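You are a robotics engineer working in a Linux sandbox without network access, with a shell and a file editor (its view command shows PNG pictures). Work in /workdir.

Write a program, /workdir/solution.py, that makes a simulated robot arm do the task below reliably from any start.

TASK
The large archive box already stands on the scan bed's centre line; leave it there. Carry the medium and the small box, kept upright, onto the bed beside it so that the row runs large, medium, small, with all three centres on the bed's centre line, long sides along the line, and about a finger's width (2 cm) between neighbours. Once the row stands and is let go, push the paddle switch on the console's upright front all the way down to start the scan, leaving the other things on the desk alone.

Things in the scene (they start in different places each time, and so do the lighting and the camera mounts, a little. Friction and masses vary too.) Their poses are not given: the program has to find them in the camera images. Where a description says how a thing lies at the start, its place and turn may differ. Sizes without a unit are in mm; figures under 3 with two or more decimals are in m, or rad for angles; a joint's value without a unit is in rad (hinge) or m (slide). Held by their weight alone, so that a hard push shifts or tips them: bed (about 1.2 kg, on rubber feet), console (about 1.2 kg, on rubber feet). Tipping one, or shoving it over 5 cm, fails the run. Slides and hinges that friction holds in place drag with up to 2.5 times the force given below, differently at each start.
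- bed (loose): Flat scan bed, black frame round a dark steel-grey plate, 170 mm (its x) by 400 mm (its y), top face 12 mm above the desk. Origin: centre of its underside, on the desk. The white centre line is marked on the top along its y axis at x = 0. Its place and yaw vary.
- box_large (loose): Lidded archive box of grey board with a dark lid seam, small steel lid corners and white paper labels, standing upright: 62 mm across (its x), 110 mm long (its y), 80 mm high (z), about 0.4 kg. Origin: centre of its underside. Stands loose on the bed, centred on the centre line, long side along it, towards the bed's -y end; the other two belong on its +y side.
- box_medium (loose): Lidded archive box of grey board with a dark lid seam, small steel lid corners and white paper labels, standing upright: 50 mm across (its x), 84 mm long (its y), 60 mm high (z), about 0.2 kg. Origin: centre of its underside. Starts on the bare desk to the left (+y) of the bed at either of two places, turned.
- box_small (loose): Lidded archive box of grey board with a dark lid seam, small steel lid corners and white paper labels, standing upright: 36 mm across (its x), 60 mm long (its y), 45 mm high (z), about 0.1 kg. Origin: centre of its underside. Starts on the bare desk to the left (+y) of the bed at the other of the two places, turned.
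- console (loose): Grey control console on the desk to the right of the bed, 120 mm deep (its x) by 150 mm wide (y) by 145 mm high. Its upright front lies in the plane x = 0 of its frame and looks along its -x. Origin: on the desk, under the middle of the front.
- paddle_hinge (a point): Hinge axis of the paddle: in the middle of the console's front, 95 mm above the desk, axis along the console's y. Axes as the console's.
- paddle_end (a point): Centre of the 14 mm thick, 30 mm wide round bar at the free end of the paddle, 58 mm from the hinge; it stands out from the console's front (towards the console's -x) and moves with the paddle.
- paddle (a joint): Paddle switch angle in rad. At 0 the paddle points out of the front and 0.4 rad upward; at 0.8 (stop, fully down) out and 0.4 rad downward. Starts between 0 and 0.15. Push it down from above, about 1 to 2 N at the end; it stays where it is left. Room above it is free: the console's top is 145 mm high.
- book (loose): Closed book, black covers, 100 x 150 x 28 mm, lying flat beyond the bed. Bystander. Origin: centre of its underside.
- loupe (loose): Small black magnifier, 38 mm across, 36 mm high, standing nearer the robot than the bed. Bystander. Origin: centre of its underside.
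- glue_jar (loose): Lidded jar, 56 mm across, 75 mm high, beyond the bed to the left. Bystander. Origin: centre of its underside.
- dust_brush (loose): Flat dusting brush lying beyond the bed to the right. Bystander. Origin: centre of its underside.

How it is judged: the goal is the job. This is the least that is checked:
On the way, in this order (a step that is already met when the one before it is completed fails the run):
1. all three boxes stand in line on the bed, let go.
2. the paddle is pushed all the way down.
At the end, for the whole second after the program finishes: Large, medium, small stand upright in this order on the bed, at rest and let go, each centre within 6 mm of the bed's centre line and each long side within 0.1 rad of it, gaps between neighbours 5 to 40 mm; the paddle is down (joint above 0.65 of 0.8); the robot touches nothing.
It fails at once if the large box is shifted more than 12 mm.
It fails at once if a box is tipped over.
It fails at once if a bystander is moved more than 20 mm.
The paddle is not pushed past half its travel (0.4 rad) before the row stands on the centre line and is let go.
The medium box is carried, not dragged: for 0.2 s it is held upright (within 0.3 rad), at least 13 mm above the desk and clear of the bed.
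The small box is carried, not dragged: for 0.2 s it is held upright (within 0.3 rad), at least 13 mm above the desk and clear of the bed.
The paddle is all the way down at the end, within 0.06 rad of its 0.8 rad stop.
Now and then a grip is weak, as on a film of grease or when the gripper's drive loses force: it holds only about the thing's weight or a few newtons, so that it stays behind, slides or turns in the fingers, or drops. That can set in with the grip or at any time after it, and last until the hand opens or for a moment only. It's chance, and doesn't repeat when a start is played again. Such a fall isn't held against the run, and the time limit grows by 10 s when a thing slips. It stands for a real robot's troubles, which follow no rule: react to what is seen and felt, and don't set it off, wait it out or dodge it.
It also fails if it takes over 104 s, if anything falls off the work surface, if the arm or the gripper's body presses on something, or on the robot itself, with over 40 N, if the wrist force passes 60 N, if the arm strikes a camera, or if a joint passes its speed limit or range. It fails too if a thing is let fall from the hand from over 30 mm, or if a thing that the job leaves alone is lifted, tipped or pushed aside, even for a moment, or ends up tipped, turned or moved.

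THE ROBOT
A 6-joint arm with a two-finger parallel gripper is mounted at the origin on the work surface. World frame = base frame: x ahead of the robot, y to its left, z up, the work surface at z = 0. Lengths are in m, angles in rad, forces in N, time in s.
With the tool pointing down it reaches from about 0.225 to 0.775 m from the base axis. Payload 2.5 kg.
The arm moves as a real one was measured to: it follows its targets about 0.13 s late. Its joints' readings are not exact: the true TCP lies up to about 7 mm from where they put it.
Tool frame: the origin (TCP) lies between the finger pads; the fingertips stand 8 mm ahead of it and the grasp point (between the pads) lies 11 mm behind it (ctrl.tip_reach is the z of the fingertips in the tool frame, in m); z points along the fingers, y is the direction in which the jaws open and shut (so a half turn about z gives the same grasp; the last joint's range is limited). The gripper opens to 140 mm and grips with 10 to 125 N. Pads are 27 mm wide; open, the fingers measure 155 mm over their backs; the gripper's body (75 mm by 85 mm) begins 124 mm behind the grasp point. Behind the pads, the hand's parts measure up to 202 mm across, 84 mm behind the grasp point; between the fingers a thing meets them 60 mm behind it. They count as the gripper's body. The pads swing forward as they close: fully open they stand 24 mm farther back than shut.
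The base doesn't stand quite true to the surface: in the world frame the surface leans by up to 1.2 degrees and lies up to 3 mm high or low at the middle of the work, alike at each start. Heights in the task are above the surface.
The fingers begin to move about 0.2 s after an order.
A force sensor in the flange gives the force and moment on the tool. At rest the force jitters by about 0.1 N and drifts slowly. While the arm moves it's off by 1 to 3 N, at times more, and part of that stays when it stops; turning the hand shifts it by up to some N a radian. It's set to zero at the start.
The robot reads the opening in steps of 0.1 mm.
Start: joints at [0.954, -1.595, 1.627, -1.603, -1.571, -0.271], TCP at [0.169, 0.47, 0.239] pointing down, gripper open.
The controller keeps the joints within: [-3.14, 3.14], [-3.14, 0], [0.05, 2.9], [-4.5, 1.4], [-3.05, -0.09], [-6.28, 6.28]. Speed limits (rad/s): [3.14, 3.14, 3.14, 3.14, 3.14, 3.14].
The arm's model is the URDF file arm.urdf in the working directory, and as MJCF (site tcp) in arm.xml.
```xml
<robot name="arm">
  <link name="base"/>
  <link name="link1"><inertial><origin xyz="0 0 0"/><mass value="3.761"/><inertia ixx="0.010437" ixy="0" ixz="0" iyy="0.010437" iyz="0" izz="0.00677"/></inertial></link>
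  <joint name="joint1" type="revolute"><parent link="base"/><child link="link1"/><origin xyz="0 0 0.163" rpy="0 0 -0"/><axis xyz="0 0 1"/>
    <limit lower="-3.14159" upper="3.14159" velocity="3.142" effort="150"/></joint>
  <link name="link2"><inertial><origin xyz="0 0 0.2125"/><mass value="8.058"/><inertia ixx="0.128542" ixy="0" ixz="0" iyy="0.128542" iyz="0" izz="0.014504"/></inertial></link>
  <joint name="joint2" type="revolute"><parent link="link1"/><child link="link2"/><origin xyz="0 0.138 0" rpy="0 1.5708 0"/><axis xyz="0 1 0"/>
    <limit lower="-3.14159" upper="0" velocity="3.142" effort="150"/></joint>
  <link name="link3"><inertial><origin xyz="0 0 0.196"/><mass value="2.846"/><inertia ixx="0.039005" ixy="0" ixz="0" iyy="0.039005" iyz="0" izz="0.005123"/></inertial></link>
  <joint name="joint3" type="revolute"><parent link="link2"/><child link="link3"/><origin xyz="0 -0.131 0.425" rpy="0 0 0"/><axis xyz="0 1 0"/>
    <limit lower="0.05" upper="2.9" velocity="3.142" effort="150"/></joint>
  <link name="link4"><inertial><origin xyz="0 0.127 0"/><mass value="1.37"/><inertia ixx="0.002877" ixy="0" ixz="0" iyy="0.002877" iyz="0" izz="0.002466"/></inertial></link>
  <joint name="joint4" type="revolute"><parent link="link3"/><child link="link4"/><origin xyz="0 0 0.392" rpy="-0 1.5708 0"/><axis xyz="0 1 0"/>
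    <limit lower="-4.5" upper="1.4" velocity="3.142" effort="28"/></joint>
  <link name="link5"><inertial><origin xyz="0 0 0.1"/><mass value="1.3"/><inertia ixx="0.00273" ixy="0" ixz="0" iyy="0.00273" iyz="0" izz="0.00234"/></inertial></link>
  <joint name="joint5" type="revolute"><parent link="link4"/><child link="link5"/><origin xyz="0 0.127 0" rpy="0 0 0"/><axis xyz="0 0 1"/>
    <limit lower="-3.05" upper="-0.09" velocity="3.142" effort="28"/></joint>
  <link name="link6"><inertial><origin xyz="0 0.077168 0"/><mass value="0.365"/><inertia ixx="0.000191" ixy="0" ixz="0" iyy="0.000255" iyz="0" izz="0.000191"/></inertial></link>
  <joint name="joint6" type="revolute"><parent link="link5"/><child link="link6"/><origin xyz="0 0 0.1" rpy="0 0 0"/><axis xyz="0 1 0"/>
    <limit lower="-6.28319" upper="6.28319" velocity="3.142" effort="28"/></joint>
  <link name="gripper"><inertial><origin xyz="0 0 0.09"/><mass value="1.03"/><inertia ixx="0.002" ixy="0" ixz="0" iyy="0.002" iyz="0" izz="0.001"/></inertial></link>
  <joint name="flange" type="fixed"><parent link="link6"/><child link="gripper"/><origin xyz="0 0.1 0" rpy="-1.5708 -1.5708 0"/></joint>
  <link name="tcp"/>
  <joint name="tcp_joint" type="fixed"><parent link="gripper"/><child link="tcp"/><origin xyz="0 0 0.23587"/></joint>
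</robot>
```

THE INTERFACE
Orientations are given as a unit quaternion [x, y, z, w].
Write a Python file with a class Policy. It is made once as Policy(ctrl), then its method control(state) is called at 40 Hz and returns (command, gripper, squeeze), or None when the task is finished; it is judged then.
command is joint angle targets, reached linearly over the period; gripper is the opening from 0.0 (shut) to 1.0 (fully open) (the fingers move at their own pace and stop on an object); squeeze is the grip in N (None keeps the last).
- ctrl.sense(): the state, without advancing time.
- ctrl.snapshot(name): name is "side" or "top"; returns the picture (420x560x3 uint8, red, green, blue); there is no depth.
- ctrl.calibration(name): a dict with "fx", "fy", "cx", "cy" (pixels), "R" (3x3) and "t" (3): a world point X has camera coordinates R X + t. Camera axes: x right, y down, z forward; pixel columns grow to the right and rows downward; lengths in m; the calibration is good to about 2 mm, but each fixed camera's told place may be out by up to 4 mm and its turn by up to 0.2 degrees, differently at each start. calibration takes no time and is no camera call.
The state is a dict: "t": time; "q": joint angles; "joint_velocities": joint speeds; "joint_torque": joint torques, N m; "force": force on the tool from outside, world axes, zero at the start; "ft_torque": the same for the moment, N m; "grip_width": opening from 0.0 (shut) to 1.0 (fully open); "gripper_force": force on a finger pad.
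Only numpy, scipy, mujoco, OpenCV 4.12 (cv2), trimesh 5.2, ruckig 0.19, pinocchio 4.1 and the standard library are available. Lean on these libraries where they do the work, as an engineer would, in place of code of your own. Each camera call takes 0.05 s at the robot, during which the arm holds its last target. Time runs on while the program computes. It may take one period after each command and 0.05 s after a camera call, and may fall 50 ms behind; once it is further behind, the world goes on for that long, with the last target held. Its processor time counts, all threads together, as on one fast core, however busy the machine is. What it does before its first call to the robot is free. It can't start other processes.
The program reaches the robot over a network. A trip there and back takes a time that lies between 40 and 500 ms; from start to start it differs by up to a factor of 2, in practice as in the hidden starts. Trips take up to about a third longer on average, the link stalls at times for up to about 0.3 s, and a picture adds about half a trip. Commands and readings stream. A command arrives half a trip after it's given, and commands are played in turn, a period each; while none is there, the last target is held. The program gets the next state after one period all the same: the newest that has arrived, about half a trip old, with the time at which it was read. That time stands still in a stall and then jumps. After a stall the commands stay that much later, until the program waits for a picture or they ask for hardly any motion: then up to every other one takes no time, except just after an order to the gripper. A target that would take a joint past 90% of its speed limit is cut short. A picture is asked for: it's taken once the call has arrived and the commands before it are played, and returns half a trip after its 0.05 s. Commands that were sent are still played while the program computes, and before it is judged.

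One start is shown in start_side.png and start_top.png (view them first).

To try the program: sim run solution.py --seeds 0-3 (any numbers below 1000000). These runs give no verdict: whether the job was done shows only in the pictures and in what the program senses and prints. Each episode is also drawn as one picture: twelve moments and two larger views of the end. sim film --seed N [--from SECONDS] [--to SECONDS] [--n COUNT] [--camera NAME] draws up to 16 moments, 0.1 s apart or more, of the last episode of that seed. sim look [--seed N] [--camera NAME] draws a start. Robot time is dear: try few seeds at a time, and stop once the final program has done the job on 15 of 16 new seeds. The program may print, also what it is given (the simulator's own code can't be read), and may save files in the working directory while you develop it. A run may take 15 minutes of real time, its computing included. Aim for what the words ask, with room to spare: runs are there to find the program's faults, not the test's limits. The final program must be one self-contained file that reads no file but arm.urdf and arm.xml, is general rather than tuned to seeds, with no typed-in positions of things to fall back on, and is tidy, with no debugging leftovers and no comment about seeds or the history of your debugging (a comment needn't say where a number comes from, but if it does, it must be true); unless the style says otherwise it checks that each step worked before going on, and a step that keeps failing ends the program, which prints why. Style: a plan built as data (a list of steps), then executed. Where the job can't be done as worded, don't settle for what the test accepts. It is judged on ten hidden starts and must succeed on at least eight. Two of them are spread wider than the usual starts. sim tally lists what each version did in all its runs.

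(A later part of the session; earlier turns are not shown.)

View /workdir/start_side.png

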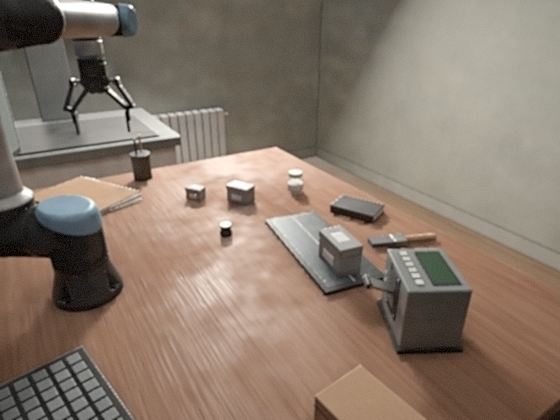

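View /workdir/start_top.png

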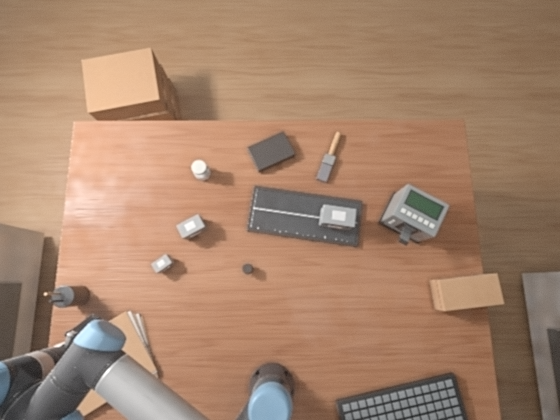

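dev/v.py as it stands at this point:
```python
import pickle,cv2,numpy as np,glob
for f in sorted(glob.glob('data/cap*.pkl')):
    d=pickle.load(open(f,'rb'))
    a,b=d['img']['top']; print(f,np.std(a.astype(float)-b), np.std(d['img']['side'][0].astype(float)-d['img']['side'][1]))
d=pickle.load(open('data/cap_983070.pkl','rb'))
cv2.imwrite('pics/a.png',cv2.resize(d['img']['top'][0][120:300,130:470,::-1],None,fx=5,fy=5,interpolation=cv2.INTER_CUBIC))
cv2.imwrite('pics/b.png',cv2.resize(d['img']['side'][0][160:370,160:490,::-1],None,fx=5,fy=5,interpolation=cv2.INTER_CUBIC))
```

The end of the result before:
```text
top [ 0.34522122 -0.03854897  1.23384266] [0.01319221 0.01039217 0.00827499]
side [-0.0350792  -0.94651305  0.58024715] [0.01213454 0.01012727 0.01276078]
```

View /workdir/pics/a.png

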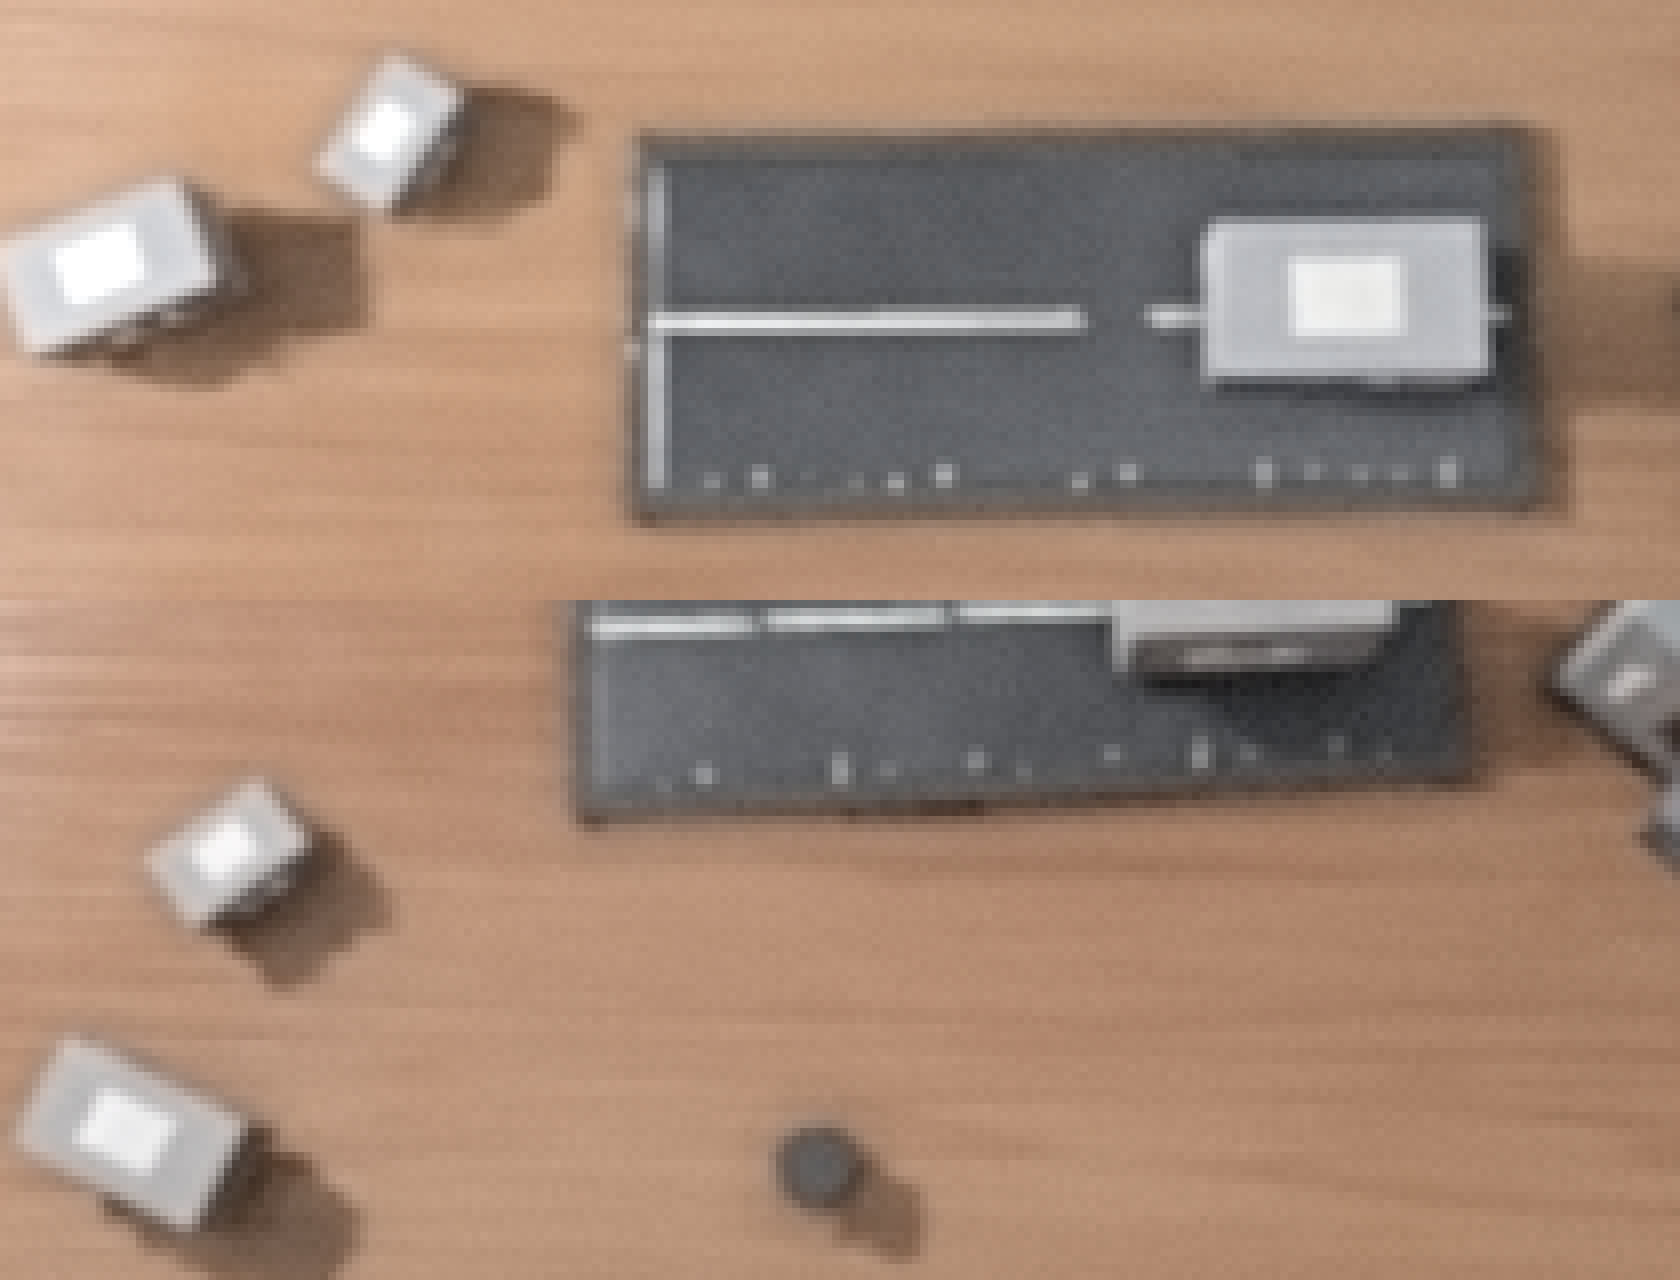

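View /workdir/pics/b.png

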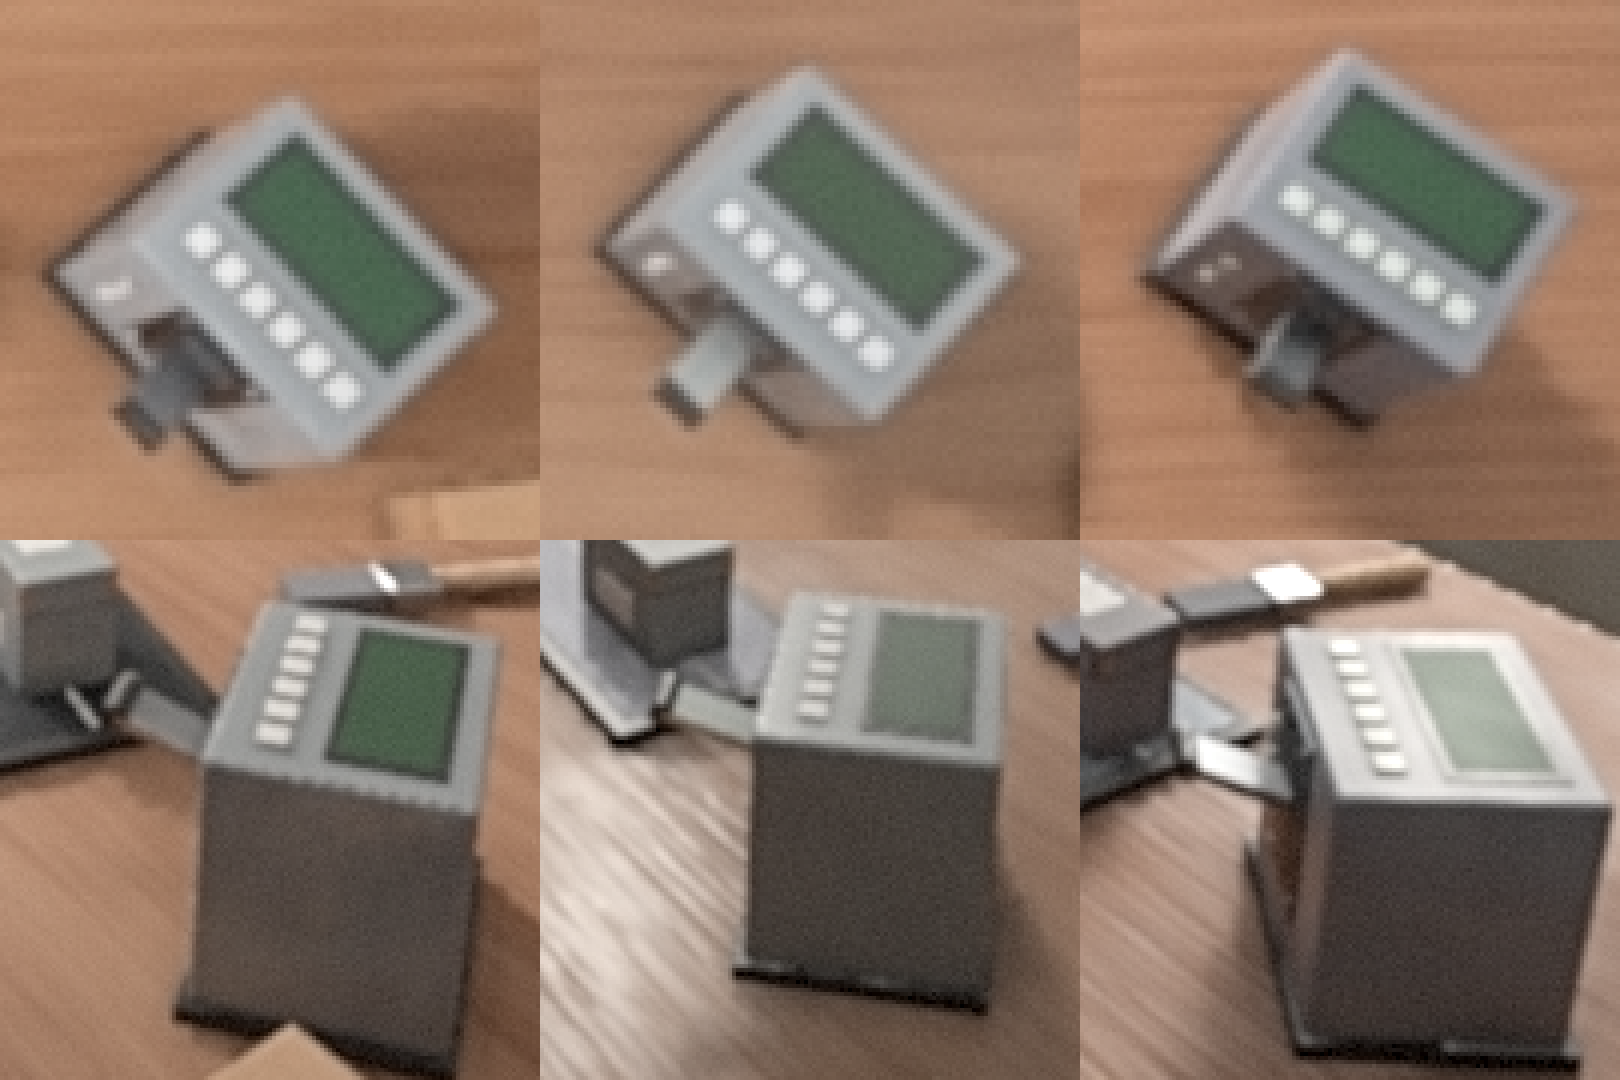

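```bash
cd /workdir; cat > dev/vis.py <<'E'
from dataclasses import dataclass, replace
import cv2, numpy as np
from scipy.optimize import least_squares
from scipy.special import expit
from scipy.spatial.transform import Rotation
cv2.setNumThreads(1)
class Failure(Exception): pass
DESK_R=np.eye(3); DESK_P=np.zeros(3)
#BEGIN
@dataclass(frozen=True)
class Block:
    """An upright cuboid: its size and the pose (x, y, yaw) of its centre."""
    name: str
    size: tuple
    pose: tuple = (0.0, 0.0, 0.0)
    base: float = 0.0

    @property
    def xy(self):
        return np.array(self.pose[:2])

    @property
    def yaw(self):
        return self.pose[2]

    @property
    def top(self):
        return self.base + self.size[2]

    def at(self, x, y, yaw):
        return replace(self, pose=(x, y, yaw))

    def to_desk(self, local):
        return np.asarray(local) @ rot2(self.yaw).T + self.xy

    def to_local(self, points):
        return (np.asarray(points) - self.xy) @ rot2(self.yaw)

    def distance(self, points):
        """Signed distance of points from the footprint, negative inside."""
        d = np.abs(self.to_local(points)) - np.array(self.size[:2]) / 2
        return np.linalg.norm(np.maximum(d, 0), axis=-1) + np.minimum(d.max(axis=-1), 0)

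    def outline(self, grow=0.0, per_side=8):
        corners = rectangle(self.size[0] + 2 * grow, self.size[1] + 2 * grow)
        return self.to_desk(np.linspace(corners, np.roll(corners, -1, 0), per_side,
                                        endpoint=False).reshape(-1, 2))


BED = Block("bed", (0.170, 0.400, 0.012))
LARGE = Block("large box", (0.062, 0.110, 0.080))
MEDIUM = Block("medium box", (0.050, 0.084, 0.060))
SMALL = Block("small box", (0.036, 0.060, 0.045))
CONSOLE = Block("console", (0.120, 0.150, 0.145))
BOOK = Block("book", (0.100, 0.150, 0.028))
JAR = Block("glue jar", (0.056, 0.056, 0.075))
LOUPE = Block("loupe", (0.038, 0.038, 0.036))

# Rectangles marked on the top faces, as (width, length, x, y) in the thing's frame.
MARKS = {
    BED.name: [(0.003, 0.375, 0, 0)],
    LARGE.name: [(0.031, 0.046, 0, 0)],
    MEDIUM.name: [(0.025, 0.035, 0, 0)],
    SMALL.name: [(0.018, 0.025, 0, 0)],
    CONSOLE.name: [(0.052, 0.116, 0.02, 0)],
}


def rot2(angle):
    c, s = np.cos(angle), np.sin(angle)
    return np.array([[c, -s], [s, c]])


def wrap_half(angle):
    """The angle within a quarter turn of zero that is the same up to half turns."""
    return (angle + np.pi / 2) % np.pi - np.pi / 2


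def rectangle(width, length, x=0.0, y=0.0):
    return np.array([[-1, -1], [1, -1], [1, 1], [-1, 1]]) * [width / 2, length / 2] + [x, y]


def at_height(points, z):
    points = np.asarray(points)
    return np.concatenate([points, np.full(points.shape[:-1] + (1,), z)], axis=-1)


class Picture:
    """A camera picture together with its calibration, in the desk frame."""
    CELL = 0.004
    GRID = np.stack(np.meshgrid(np.arange(0.16, 0.98, CELL), np.arange(-0.70, 0.66, CELL)), -1)

    def __init__(self, image, cal):
        self.image = image.astype(np.float32)
        self.focal = np.array([cal["fx"], cal["fy"]])
        self.centre = np.array([cal["cx"], cal["cy"]])
        self.rot = cal["R"] @ DESK_R
        self.shift = cal["R"] @ DESK_P + cal["t"]
        self.eye = -self.rot.T @ self.shift

    def project(self, points):
        p = points @ self.rot.T + self.shift
        return p[..., :2] / p[..., 2:] * self.focal + self.centre

    def sample(self, points, z):
        """Colours seen at a 2-D array of (x, y) points at height z."""
        pixels = self.project(at_height(points, z)).astype(np.float32)
        return cv2.remap(self.image, pixels, None, cv2.INTER_LINEAR, borderMode=cv2.BORDER_REPLICATE)

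    def plan_view(self, z):
        """Maps over GRID at height z: greyness (0 on wood, 1 on grey) and brightness (1 on wood)."""
        rgb = self.sample(self.GRID, z)
        warmth = (rgb[..., 0] - rgb[..., 2]) / (rgb.sum(-1) + 30)
        light = rgb.mean(-1)
        grey = np.clip(1.6 - 2 * warmth / np.median(warmth[::4, ::4]), 0, 1)
        return rgb, grey, light / np.median(light[::4, ::4])


def match_shape(evidence, block, yaws, known=()):
    """Place a block where the evidence map is high inside its outline and low around it."""
    for other in known:
        evidence = evidence * (other.distance(Picture.GRID) > 0.012)
    rim = 0.012
    n = int((np.hypot(*block.size[:2]) / 2 + rim) / Picture.CELL) + 1
    cells = np.stack(np.meshgrid(*[np.arange(-n, n + 1) * Picture.CELL] * 2), -1)
    best = (-np.inf, None)
    for yaw in yaws:
        d = block.at(0, 0, yaw).distance(cells)
        inside, around = d < 0, (d >= 0) & (d < rim)
        kernel = inside / inside.sum() - 0.7 * around / around.sum()
        score = cv2.filter2D(evidence.astype(np.float32), -1, kernel.astype(np.float32))
        cell = np.unravel_index(score.argmax(), score.shape)
        if score[cell] > best[0]:
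            best = (score[cell], block.at(*Picture.GRID[cell], yaw))
    return best


def coverage(pixels, polygon, softness=0.42):
    """How much of each pixel a convex polygon covers in the blurred picture."""
    edges = np.roll(polygon, -1, 0) - polygon
    normals = edges[:, ::-1] * [1, -1] / np.linalg.norm(edges, axis=1, keepdims=True)
    normals *= np.sign(((polygon.mean(0) - polygon) * normals).sum(1))[:, None]
    e = expit((pixels @ normals.T - (polygon * normals).sum(1)) / softness)
    return np.maximum(e[:, 0] + e[:, 2] - 1, 0) * np.maximum(e[:, 1] + e[:, 3] - 1, 0)


def refine(picture, block, hidden_by=(), lift=False):
    """Sub-pixel pose: draw the faces and marks, solve for their colours, compare with the picture."""
    corners = rectangle(*block.size[:2])
    outward = block.to_local(picture.eye[:2]) @ np.array([[0, 1, 0, -1], [-1, 0, 1, 0]])
    facing = [i for i in range(4) if outward[i] > block.size[(i + 1) % 2] / 2 + 0.02]

    def polygons(b):
        foot, lid = (at_height(b.to_desk(corners), z) for z in (b.base, b.top))
        faces = [np.array([foot[i], foot[(i + 1) % 4], lid[(i + 1) % 4], lid[i]]) for i in facing]
        marks = [at_height(b.to_desk(rectangle(*m)), b.top) for m in MARKS[b.name]]
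        return [picture.project(p) for p in faces + [lid] + marks]

    def silhouette(b):
        ring = b.outline(per_side=1)
        points = picture.project(np.vstack([at_height(ring, b.base), at_height(ring, b.top)]))
        return cv2.convexHull(np.round(points).astype(np.int32))

    mask = np.zeros(picture.image.shape[:2], np.uint8)
    cv2.polylines(mask, [np.round(p).astype(np.int32) for p in polygons(block)], True, 1, 6)
    for other in hidden_by:
        cv2.fillConvexPoly(mask, silhouette(other), 0)
        cv2.polylines(mask, [silhouette(other)], True, 0, 4)
    rows, cols = np.nonzero(mask)
    pixels, colours = np.column_stack([cols, rows]).astype(float), picture.image[rows, cols]
    offset = pixels - pixels.mean(0)
    offset /= offset.std(0)
    bearing = np.arctan2(offset[:, 1], offset[:, 0])[:, None] - np.arange(12) * np.pi / 6
    sectors = np.maximum(1 - np.abs((bearing + np.pi) % (2 * np.pi) - np.pi) / (np.pi / 6), 0)

    def residual(pose):
        b = block.at(*pose[:3])
        if lift: b = replace(b, base=pose[3])
        cover = np.column_stack([coverage(pixels, p) for p in polygons(b)])
        body = cover[:, :len(facing) + 1].sum(1, keepdims=True)
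        basis = np.hstack([cover, body * offset, (1 - body) * sectors])
        gram = basis.T @ basis + 1e-3 * np.eye(basis.shape[1])
        return (basis @ np.linalg.solve(gram, basis.T @ colours) - colours).ravel()

    fit = least_squares(residual, block.pose, x_scale=[0.003, 0.003, 0.004 / block.size[1]],
                        loss="soft_l1", f_scale=10.0, ftol=1e-4, max_nfev=15)
    refine.rms=np.sqrt(np.mean(fit.fun**2))
    return block.at(*fit.x)


def find_bed(picture):
    _, grey, light = picture.plan_view(BED.top)
    score, bed = match_shape(grey * np.clip(2.2 - 1.6 * light, 0.3, 1), BED, np.arange(-0.8, 0.81, 0.05))
    find_bed.score=score
    if score < 0.4:
        raise Failure("the bed is not to be seen")
    return bed


def find_console(picture):
    rgb, grey, light = picture.plan_view(CONSOLE.top)
    green = (rgb[..., 1] - np.maximum(rgb[..., 0], rgb[..., 2])) / (rgb[..., 1] + 10)
    width, length, offset, _ = MARKS[CONSOLE.name][0]
    score, display = match_shape(np.clip(green / 0.1, 0, 1), Block("display", (width, length, 0)),
                                 np.arange(0, np.pi, 0.1))
    find_console.score=score
    if score < 0.3:
        raise Failure("the console is not to be seen")
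    guesses = [CONSOLE.at(*(display.xy - rot2(yaw) @ [offset, 0]), yaw)
               for yaw in (display.yaw - np.pi, display.yaw)]
    console = max(guesses, key=lambda c: (grey * light)[c.distance(Picture.GRID) < 0].mean())
    return refine(picture, refine(picture, console))


def lid_scores(picture, box, centres, yaws):
    """For each centre and yaw: how well an even grey lid with a white label and a clear edge fits."""
    width, length = box.size[:2]
    label_w, label_l = MARKS[box.name][0][:2]
    rings = [Block("", (w, l, 0)).outline(per_side=6) for w, l in (
        (label_w / 3, label_l / 3),
        ((width + label_w) / 2, length - 0.014),
        (width + 0.012, length + 0.012))]
    local = np.stack([np.vstack(rings) @ rot2(yaw).T for yaw in yaws])
    points = centres[:, None, None] + local
    rgb = picture.sample(points.reshape(-1, *local.shape[1:]), box.top)
    label, lid, around = np.split(rgb, 3, axis=1)
    tone = np.median(lid, axis=1, keepdims=True)
    light = tone.mean(axis=(1, 2))

    def like_lid(colours):
        return np.exp(-((colours - tone) ** 2).sum(-1) / (0.2 * light[:, None] + 1) ** 2).mean(1)

    whiter = np.clip((label.mean(axis=(1, 2)) / (light + 1) - 1) / 0.12, 0, 1)
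    greyer = np.clip(2 - (tone[:, 0, 0] - tone[:, 0, 2]) / (0.13 * light + 1), 0, 1)
    bright = np.clip(light / np.median(picture.image[::8, ::8]) * 4 - 2.4, 0, 1)
    return ((like_lid(lid) - like_lid(around)) * whiter * greyer * bright).reshape(len(centres), -1)


def find_box(picture, box, bed, known=()):
    """Look for the box's lid around every small white spot that is not on a known thing."""
    blue = picture.sample(Picture.GRID, box.top)[..., 2]
    spots = cv2.GaussianBlur(blue, None, 2.0) - cv2.GaussianBlur(blue, None, 5.0)
    peaks = spots == cv2.dilate(spots, np.ones((7, 7)))
    centres = Picture.GRID[peaks][np.argsort(-spots[peaks])]
    for other in known:
        centres = centres[other.distance(centres) > 0]
    nudges = np.stack(np.meshgrid(*[[-0.003, 0, 0.003]] * 2), -1).reshape(-1, 2)
    centres = (centres[:16, None] + nudges).reshape(-1, 2)
    yaws = np.arange(0, np.pi, np.pi / 24)
    scores = lid_scores(picture, box, centres, yaws)
    i, j = np.unravel_index(scores.argmax(), scores.shape)
    far=np.linalg.norm(centres-centres[i],axis=1)>0.03
    find_box.score=(scores[i,j],scores[far].max())
    if scores[i, j] < 0.3:
        raise Failure(f"the {box.name} is not to be seen standing upright")
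    found = box.at(*centres[i], wrap_half(yaws[j]))
    if bed.distance(found.xy) < 0:
        found = replace(found, base=bed.top)
    return refine(picture, refine(picture, found, known), known)


def find_bystanders(picture, known):
    """The bystanders that stand high enough to be in the way of the fingers or of a carried box."""
    found = []
    for thing, yaws in ((BOOK, np.arange(0, np.pi, 0.15)), (LOUPE, [0]), (JAR, [0])):
        _, grey, light = picture.plan_view(thing.top)
        tone = np.clip(2.5 * (light - 1.1) if thing is JAR else 2.5 * (1 - light), 0, 1)
        score, block = match_shape(grey * tone, thing, yaws, list(known) + found)
        find_bystanders.s[thing.name]=score
        if score > 0.2:
            found.append(block)
    return found
find_bystanders.s={}
E
cat > dev/tv.py <<'E'
import sys,pickle,time; sys.path.insert(0,'dev')
from vis import *
out=[];R=[]
for i in range(20):
    d=pickle.load(open(f'data/s{i}.pkl','rb')); p=Picture(d['img']['top'][0],d['cal']['top'])
    t=time.process_time(); sc=[]
    bed=find_bed(p); con=find_console(p)
    L=find_box(p,LARGE,bed,[con]); sc+=find_box.score
    bed=refine(p,refine(p,bed,[L]),[L])
    M=find_box(p,MEDIUM,bed,[con,L]); sc+=find_box.score
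    S=find_box(p,SMALL,bed,[con,L,M]); sc+=find_box.score
    by=find_bystanders(p,[bed,con,L,M,S])
    print(i,'%.2fs'%(time.process_time()-t),np.round([find_bed.score,find_console.score]+sc+list(find_bystanders.s.values()),2),'L in bed',np.round(bed.to_local(L.xy)*1e3,1),round(L.yaw-bed.yaw,3))
    R.append([bed,con,L,M,S]+by)
    im=cv2.resize(d['img']['top'][0][...,::-1],None,fx=2,fy=2,interpolation=cv2.INTER_CUBIC)
    for b in R[-1]:
        cv2.polylines(im,[np.round((p.project(at_height(b.outline(per_side=1),b.top))*2+.5)*16).astype(np.int32)],True,(0,255,0) if b.name!='small box' else (255,0,0),1,cv2.LINE_AA,4)
    out.append(cv2.resize(im[180:620,220:940],None,fx=.65,fy=.65,interpolation=cv2.INTER_AREA))
pickle.dump(R,open('data/R.pk','wb'))
cv2.imwrite('pics/a.png',np.vstack([np.hstack(out[r*4:r*4+4]) for r in range(5)]))
E
OMP_NUM_THREADS=1 python dev/tv.py
```

View /workdir/pics/a.png

```text
0 2.47s [0.82 0.86 0.76 0.28 0.95 0.23 0.96 0.36 0.88 0.49 0.7 ] L in bed [  1.4 -89.5] 0.006
1 2.54s [0.77 0.86 0.74 0.23 0.93 0.23 0.9  0.76 0.33 0.6  0.73] L in bed [   1.4 -121.1] 0.005
2 2.43s [0.82 0.8  0.97 0.26 0.92 0.25 0.93 0.35 0.84 0.54 0.72] L in bed [  1.6 -96.9] -0.001
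3 2.74s [0.8  0.83 0.89 0.25 0.95 0.27 0.96 0.39 0.82 0.42 0.73] L in bed [   2.  -110.5] -0.003
4 2.41s [0.81 0.88 0.89 0.28 0.93 0.23 0.95 0.35 0.86 0.52 0.72] L in bed [   1.7 -111.8] 0.006
5 2.54s [0.82 0.78 0.87 0.19 0.97 0.3  0.93 0.41 0.61 0.52 0.79] L in bed [   1.7 -111.9] 0.005
6 2.35s [0.83 0.83 0.94 0.27 0.88 0.22 0.94 0.38 0.71 0.53 0.71] L in bed [   0.6 -101.7] 0.002
7 2.39s [0.81 0.86 0.96 0.26 0.96 0.19 0.95 0.39 0.76 0.56 0.71] L in bed [  1.5 -90.5] 0.001
8 2.40s [0.81 0.85 0.81 0.3  0.96 0.27 0.95 0.26 0.83 0.57 0.7 ] L in bed [  1.4 -96.2] 0.0
9 2.24s [0.82 0.83 0.81 0.18 0.95 0.5  0.92 0.76 0.81 0.48 0.74] L in bed [  1.3 -96.4] -0.003
10 2.33s [0.8  0.84 0.98 0.3  0.95 0.2  0.91 0.33 0.76 0.41 0.73] L in bed [   1.3 -124.1] 0.003
11 2.40s [0.81 0.85 0.98 0.24 0.96 0.27 0.96 0.69 0.81 0.46 0.72] L in bed [  1.5 -88.3] -0.0
12 2.38s [0.79 0.85 0.79 0.2  0.96 0.27 0.94 0.77 0.49 0.5  0.72] L in bed [   1.2 -120.4] 0.003
13 2.29s [0.76 0.83 0.76 0.29 0.95 0.21 0.96 0.39 0.63 0.45 0.76] L in bed [  1.2 -88.4] -0.001
14 2.38s [0.81 0.81 0.96 0.27 0.96 0.28 0.97 0.41 0.69 0.49 0.74] L in bed [   1.7 -100.2] 0.003
15 2.37s [0.81 0.75 0.84 0.14 0.94 0.31 0.83 0.43 0.37 0.44 0.77] L in bed [   1.5 -122.7] 0.006
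16 2.34s [0.79 0.88 0.99 0.21 0.95 0.28 0.94 0.41 0.47 0.44 0.76] L in bed [   1.3 -128. ] 0.002
17 2.27s [0.79 0.85 0.86 0.21 0.96 0.21 0.9  0.37 0.73 0.5  0.73] L in bed [   1.6 -112.4] 0.007
18 2.30s [0.75 0.83 0.96 0.2  0.93 0.13 0.8  0.39 0.85 0.47 0.73] L in bed [   1.4 -102.3] 0.002
19 2.32s [0.8  0.83 0.92 0.25 0.89 0.22 0.89 0.36 0.83 0.55 0.72] L in bed [  1.6 -97.9] 0.002
```

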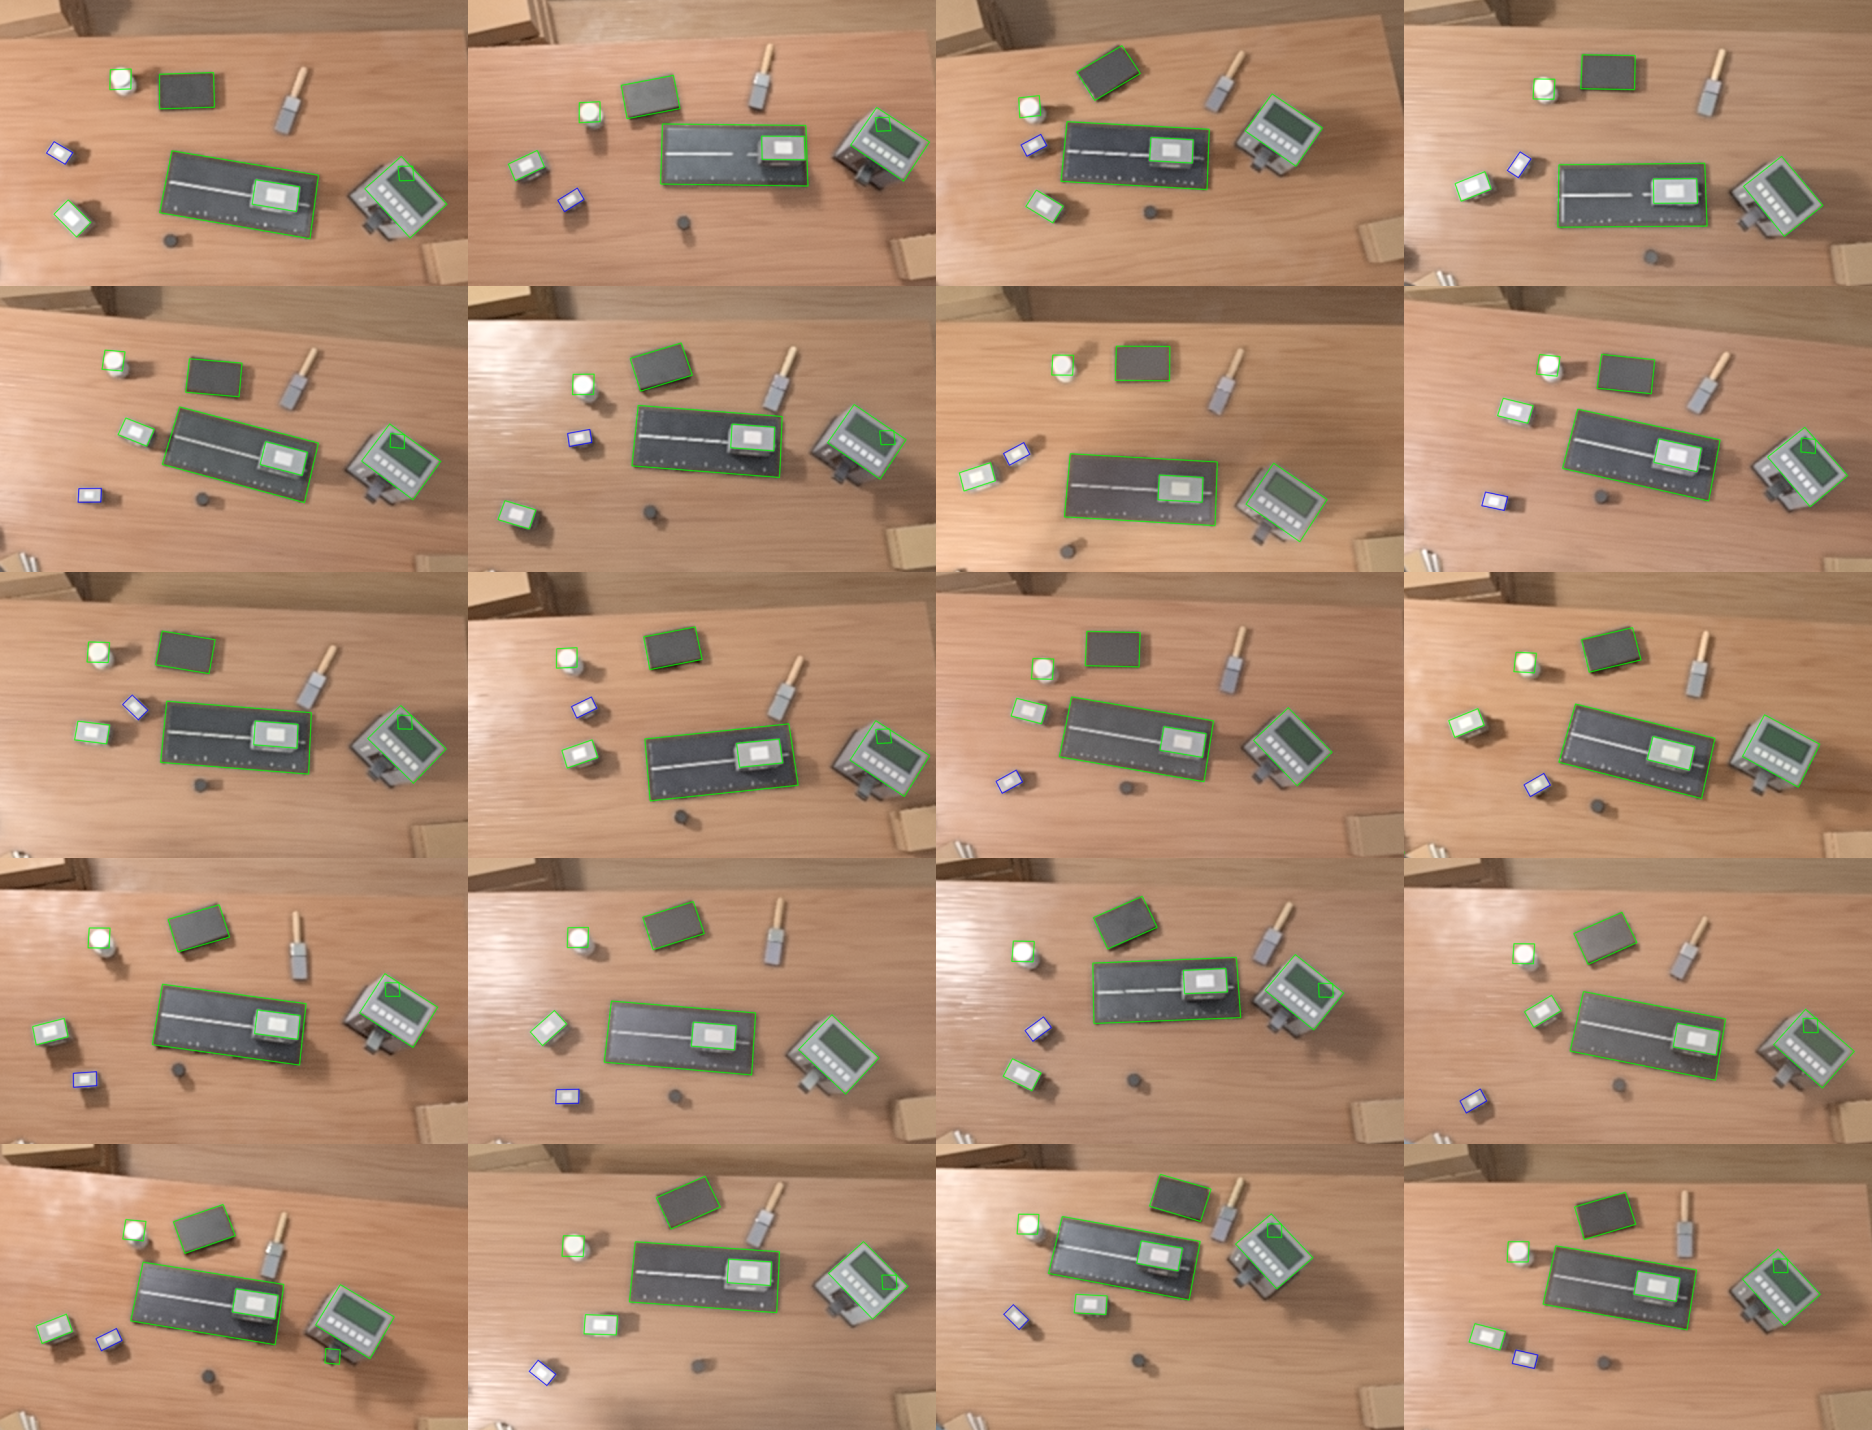

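```bash
cd /workdir; cat > dev/avg.py <<'E'
import sys,pickle; sys.path.insert(0,'dev')
from vis import *
R=pickle.load(open('data/R.pk','rb'))
P=[Picture(d['img']['top'][0],d['cal']['top']) for d in [pickle.load(open(f'data/s{i}.pkl','rb')) for i in range(20)]]
ims=[]
np.set_printoptions(linewidth=250)
for k,(hx,hy,c) in enumerate([(.1,.215,.0005),(.1,.1,.00025),(.05,.07,.00025),(.05,.06,.00025),(.05,.045,.00025)]):
    xs=np.arange(hx,-hx,-c);ys=np.arange(hy,-hy,-c)
    G=np.stack(np.meshgrid(xs,ys,indexing='ij'),-1)
    A=np.mean([p.sample(r[k].to_desk(G),r[k].top) for p,r in zip(P,R)],0)
    def edges(prof,ax):
        g=np.abs(np.gradient(cv2.GaussianBlur(prof[None],None,1.5)[0])); pk=[i for i in range(1,len(g)-1) if g[i]>g[i-1] and g[i]>=g[i+1] and g[i]>.25*g.max()]
        return np.round(ax[pk]*1e3,1)
    B=A[...,2]; n,m=B.shape
    if k==0: print('x',edges(B[:,60:350].mean(1),xs),'y',edges(B[60:120].mean(0),ys),edges(B[n//2-2:n//2+2].mean(0),ys))
    elif k==1: print('x',edges(B[:,m//2+20:m//2+60].mean(1),xs),'y',edges(B[300:340].mean(0),ys),edges(B[515:540].mean(0),ys))
    else: print('x',edges(B[:,m//2-20:m//2+20].mean(1),xs),'y',edges(B[n//2-16:n//2+16].mean(0),ys))
    ims.append(A[...,::-1])
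C=np.zeros((1200,1700,3));C[:400,:ims[0].shape[1]]=ims[0][:400];C[400:,:800]=ims[1][:800,:800];y=0
for a in ims[2:]: C[y:y+400,900:900+a.shape[1]]=a[:400];y+=400
cv2.imwrite('pics/a.png',C)
E
python dev/avg.py
```

View /workdir/pics/a.png

```text
x [84.5  4.5 -3.5] y [ 199.   191.   183.   -37.  -157.  -181.5 -192.  -201.  -211.5] [ 190.  -187.5]
x [ 59.2  46.2  -6.8 -21.5 -36.5 -59.8] y [ 85.   81.   58.5 -58.8 -72.5] [ 91.2  77.7  57.2  42.7  36.5  22.7  16.7   2.7  -3.  -16.8 -23.  -37.  -43.  -57.5 -73.8]
x [ 31.   15.5 -16.  -31.8 -44.8] y [ 60.   57.2  23.5 -22.3 -56. ]
x [ 25.5  13.2 -12.5 -25.3] y [ 43.5  19.  -16.3 -42.5]
x [ 18.   10.2  -8.8 -18. ] y [ 31.   13.7 -11.5 -30.5]
[ WARN:0@5.772] global loadsave.cpp:1063 imwrite_ Unsupported depth image for selected encoder is fallbacked to CV_8U.
```

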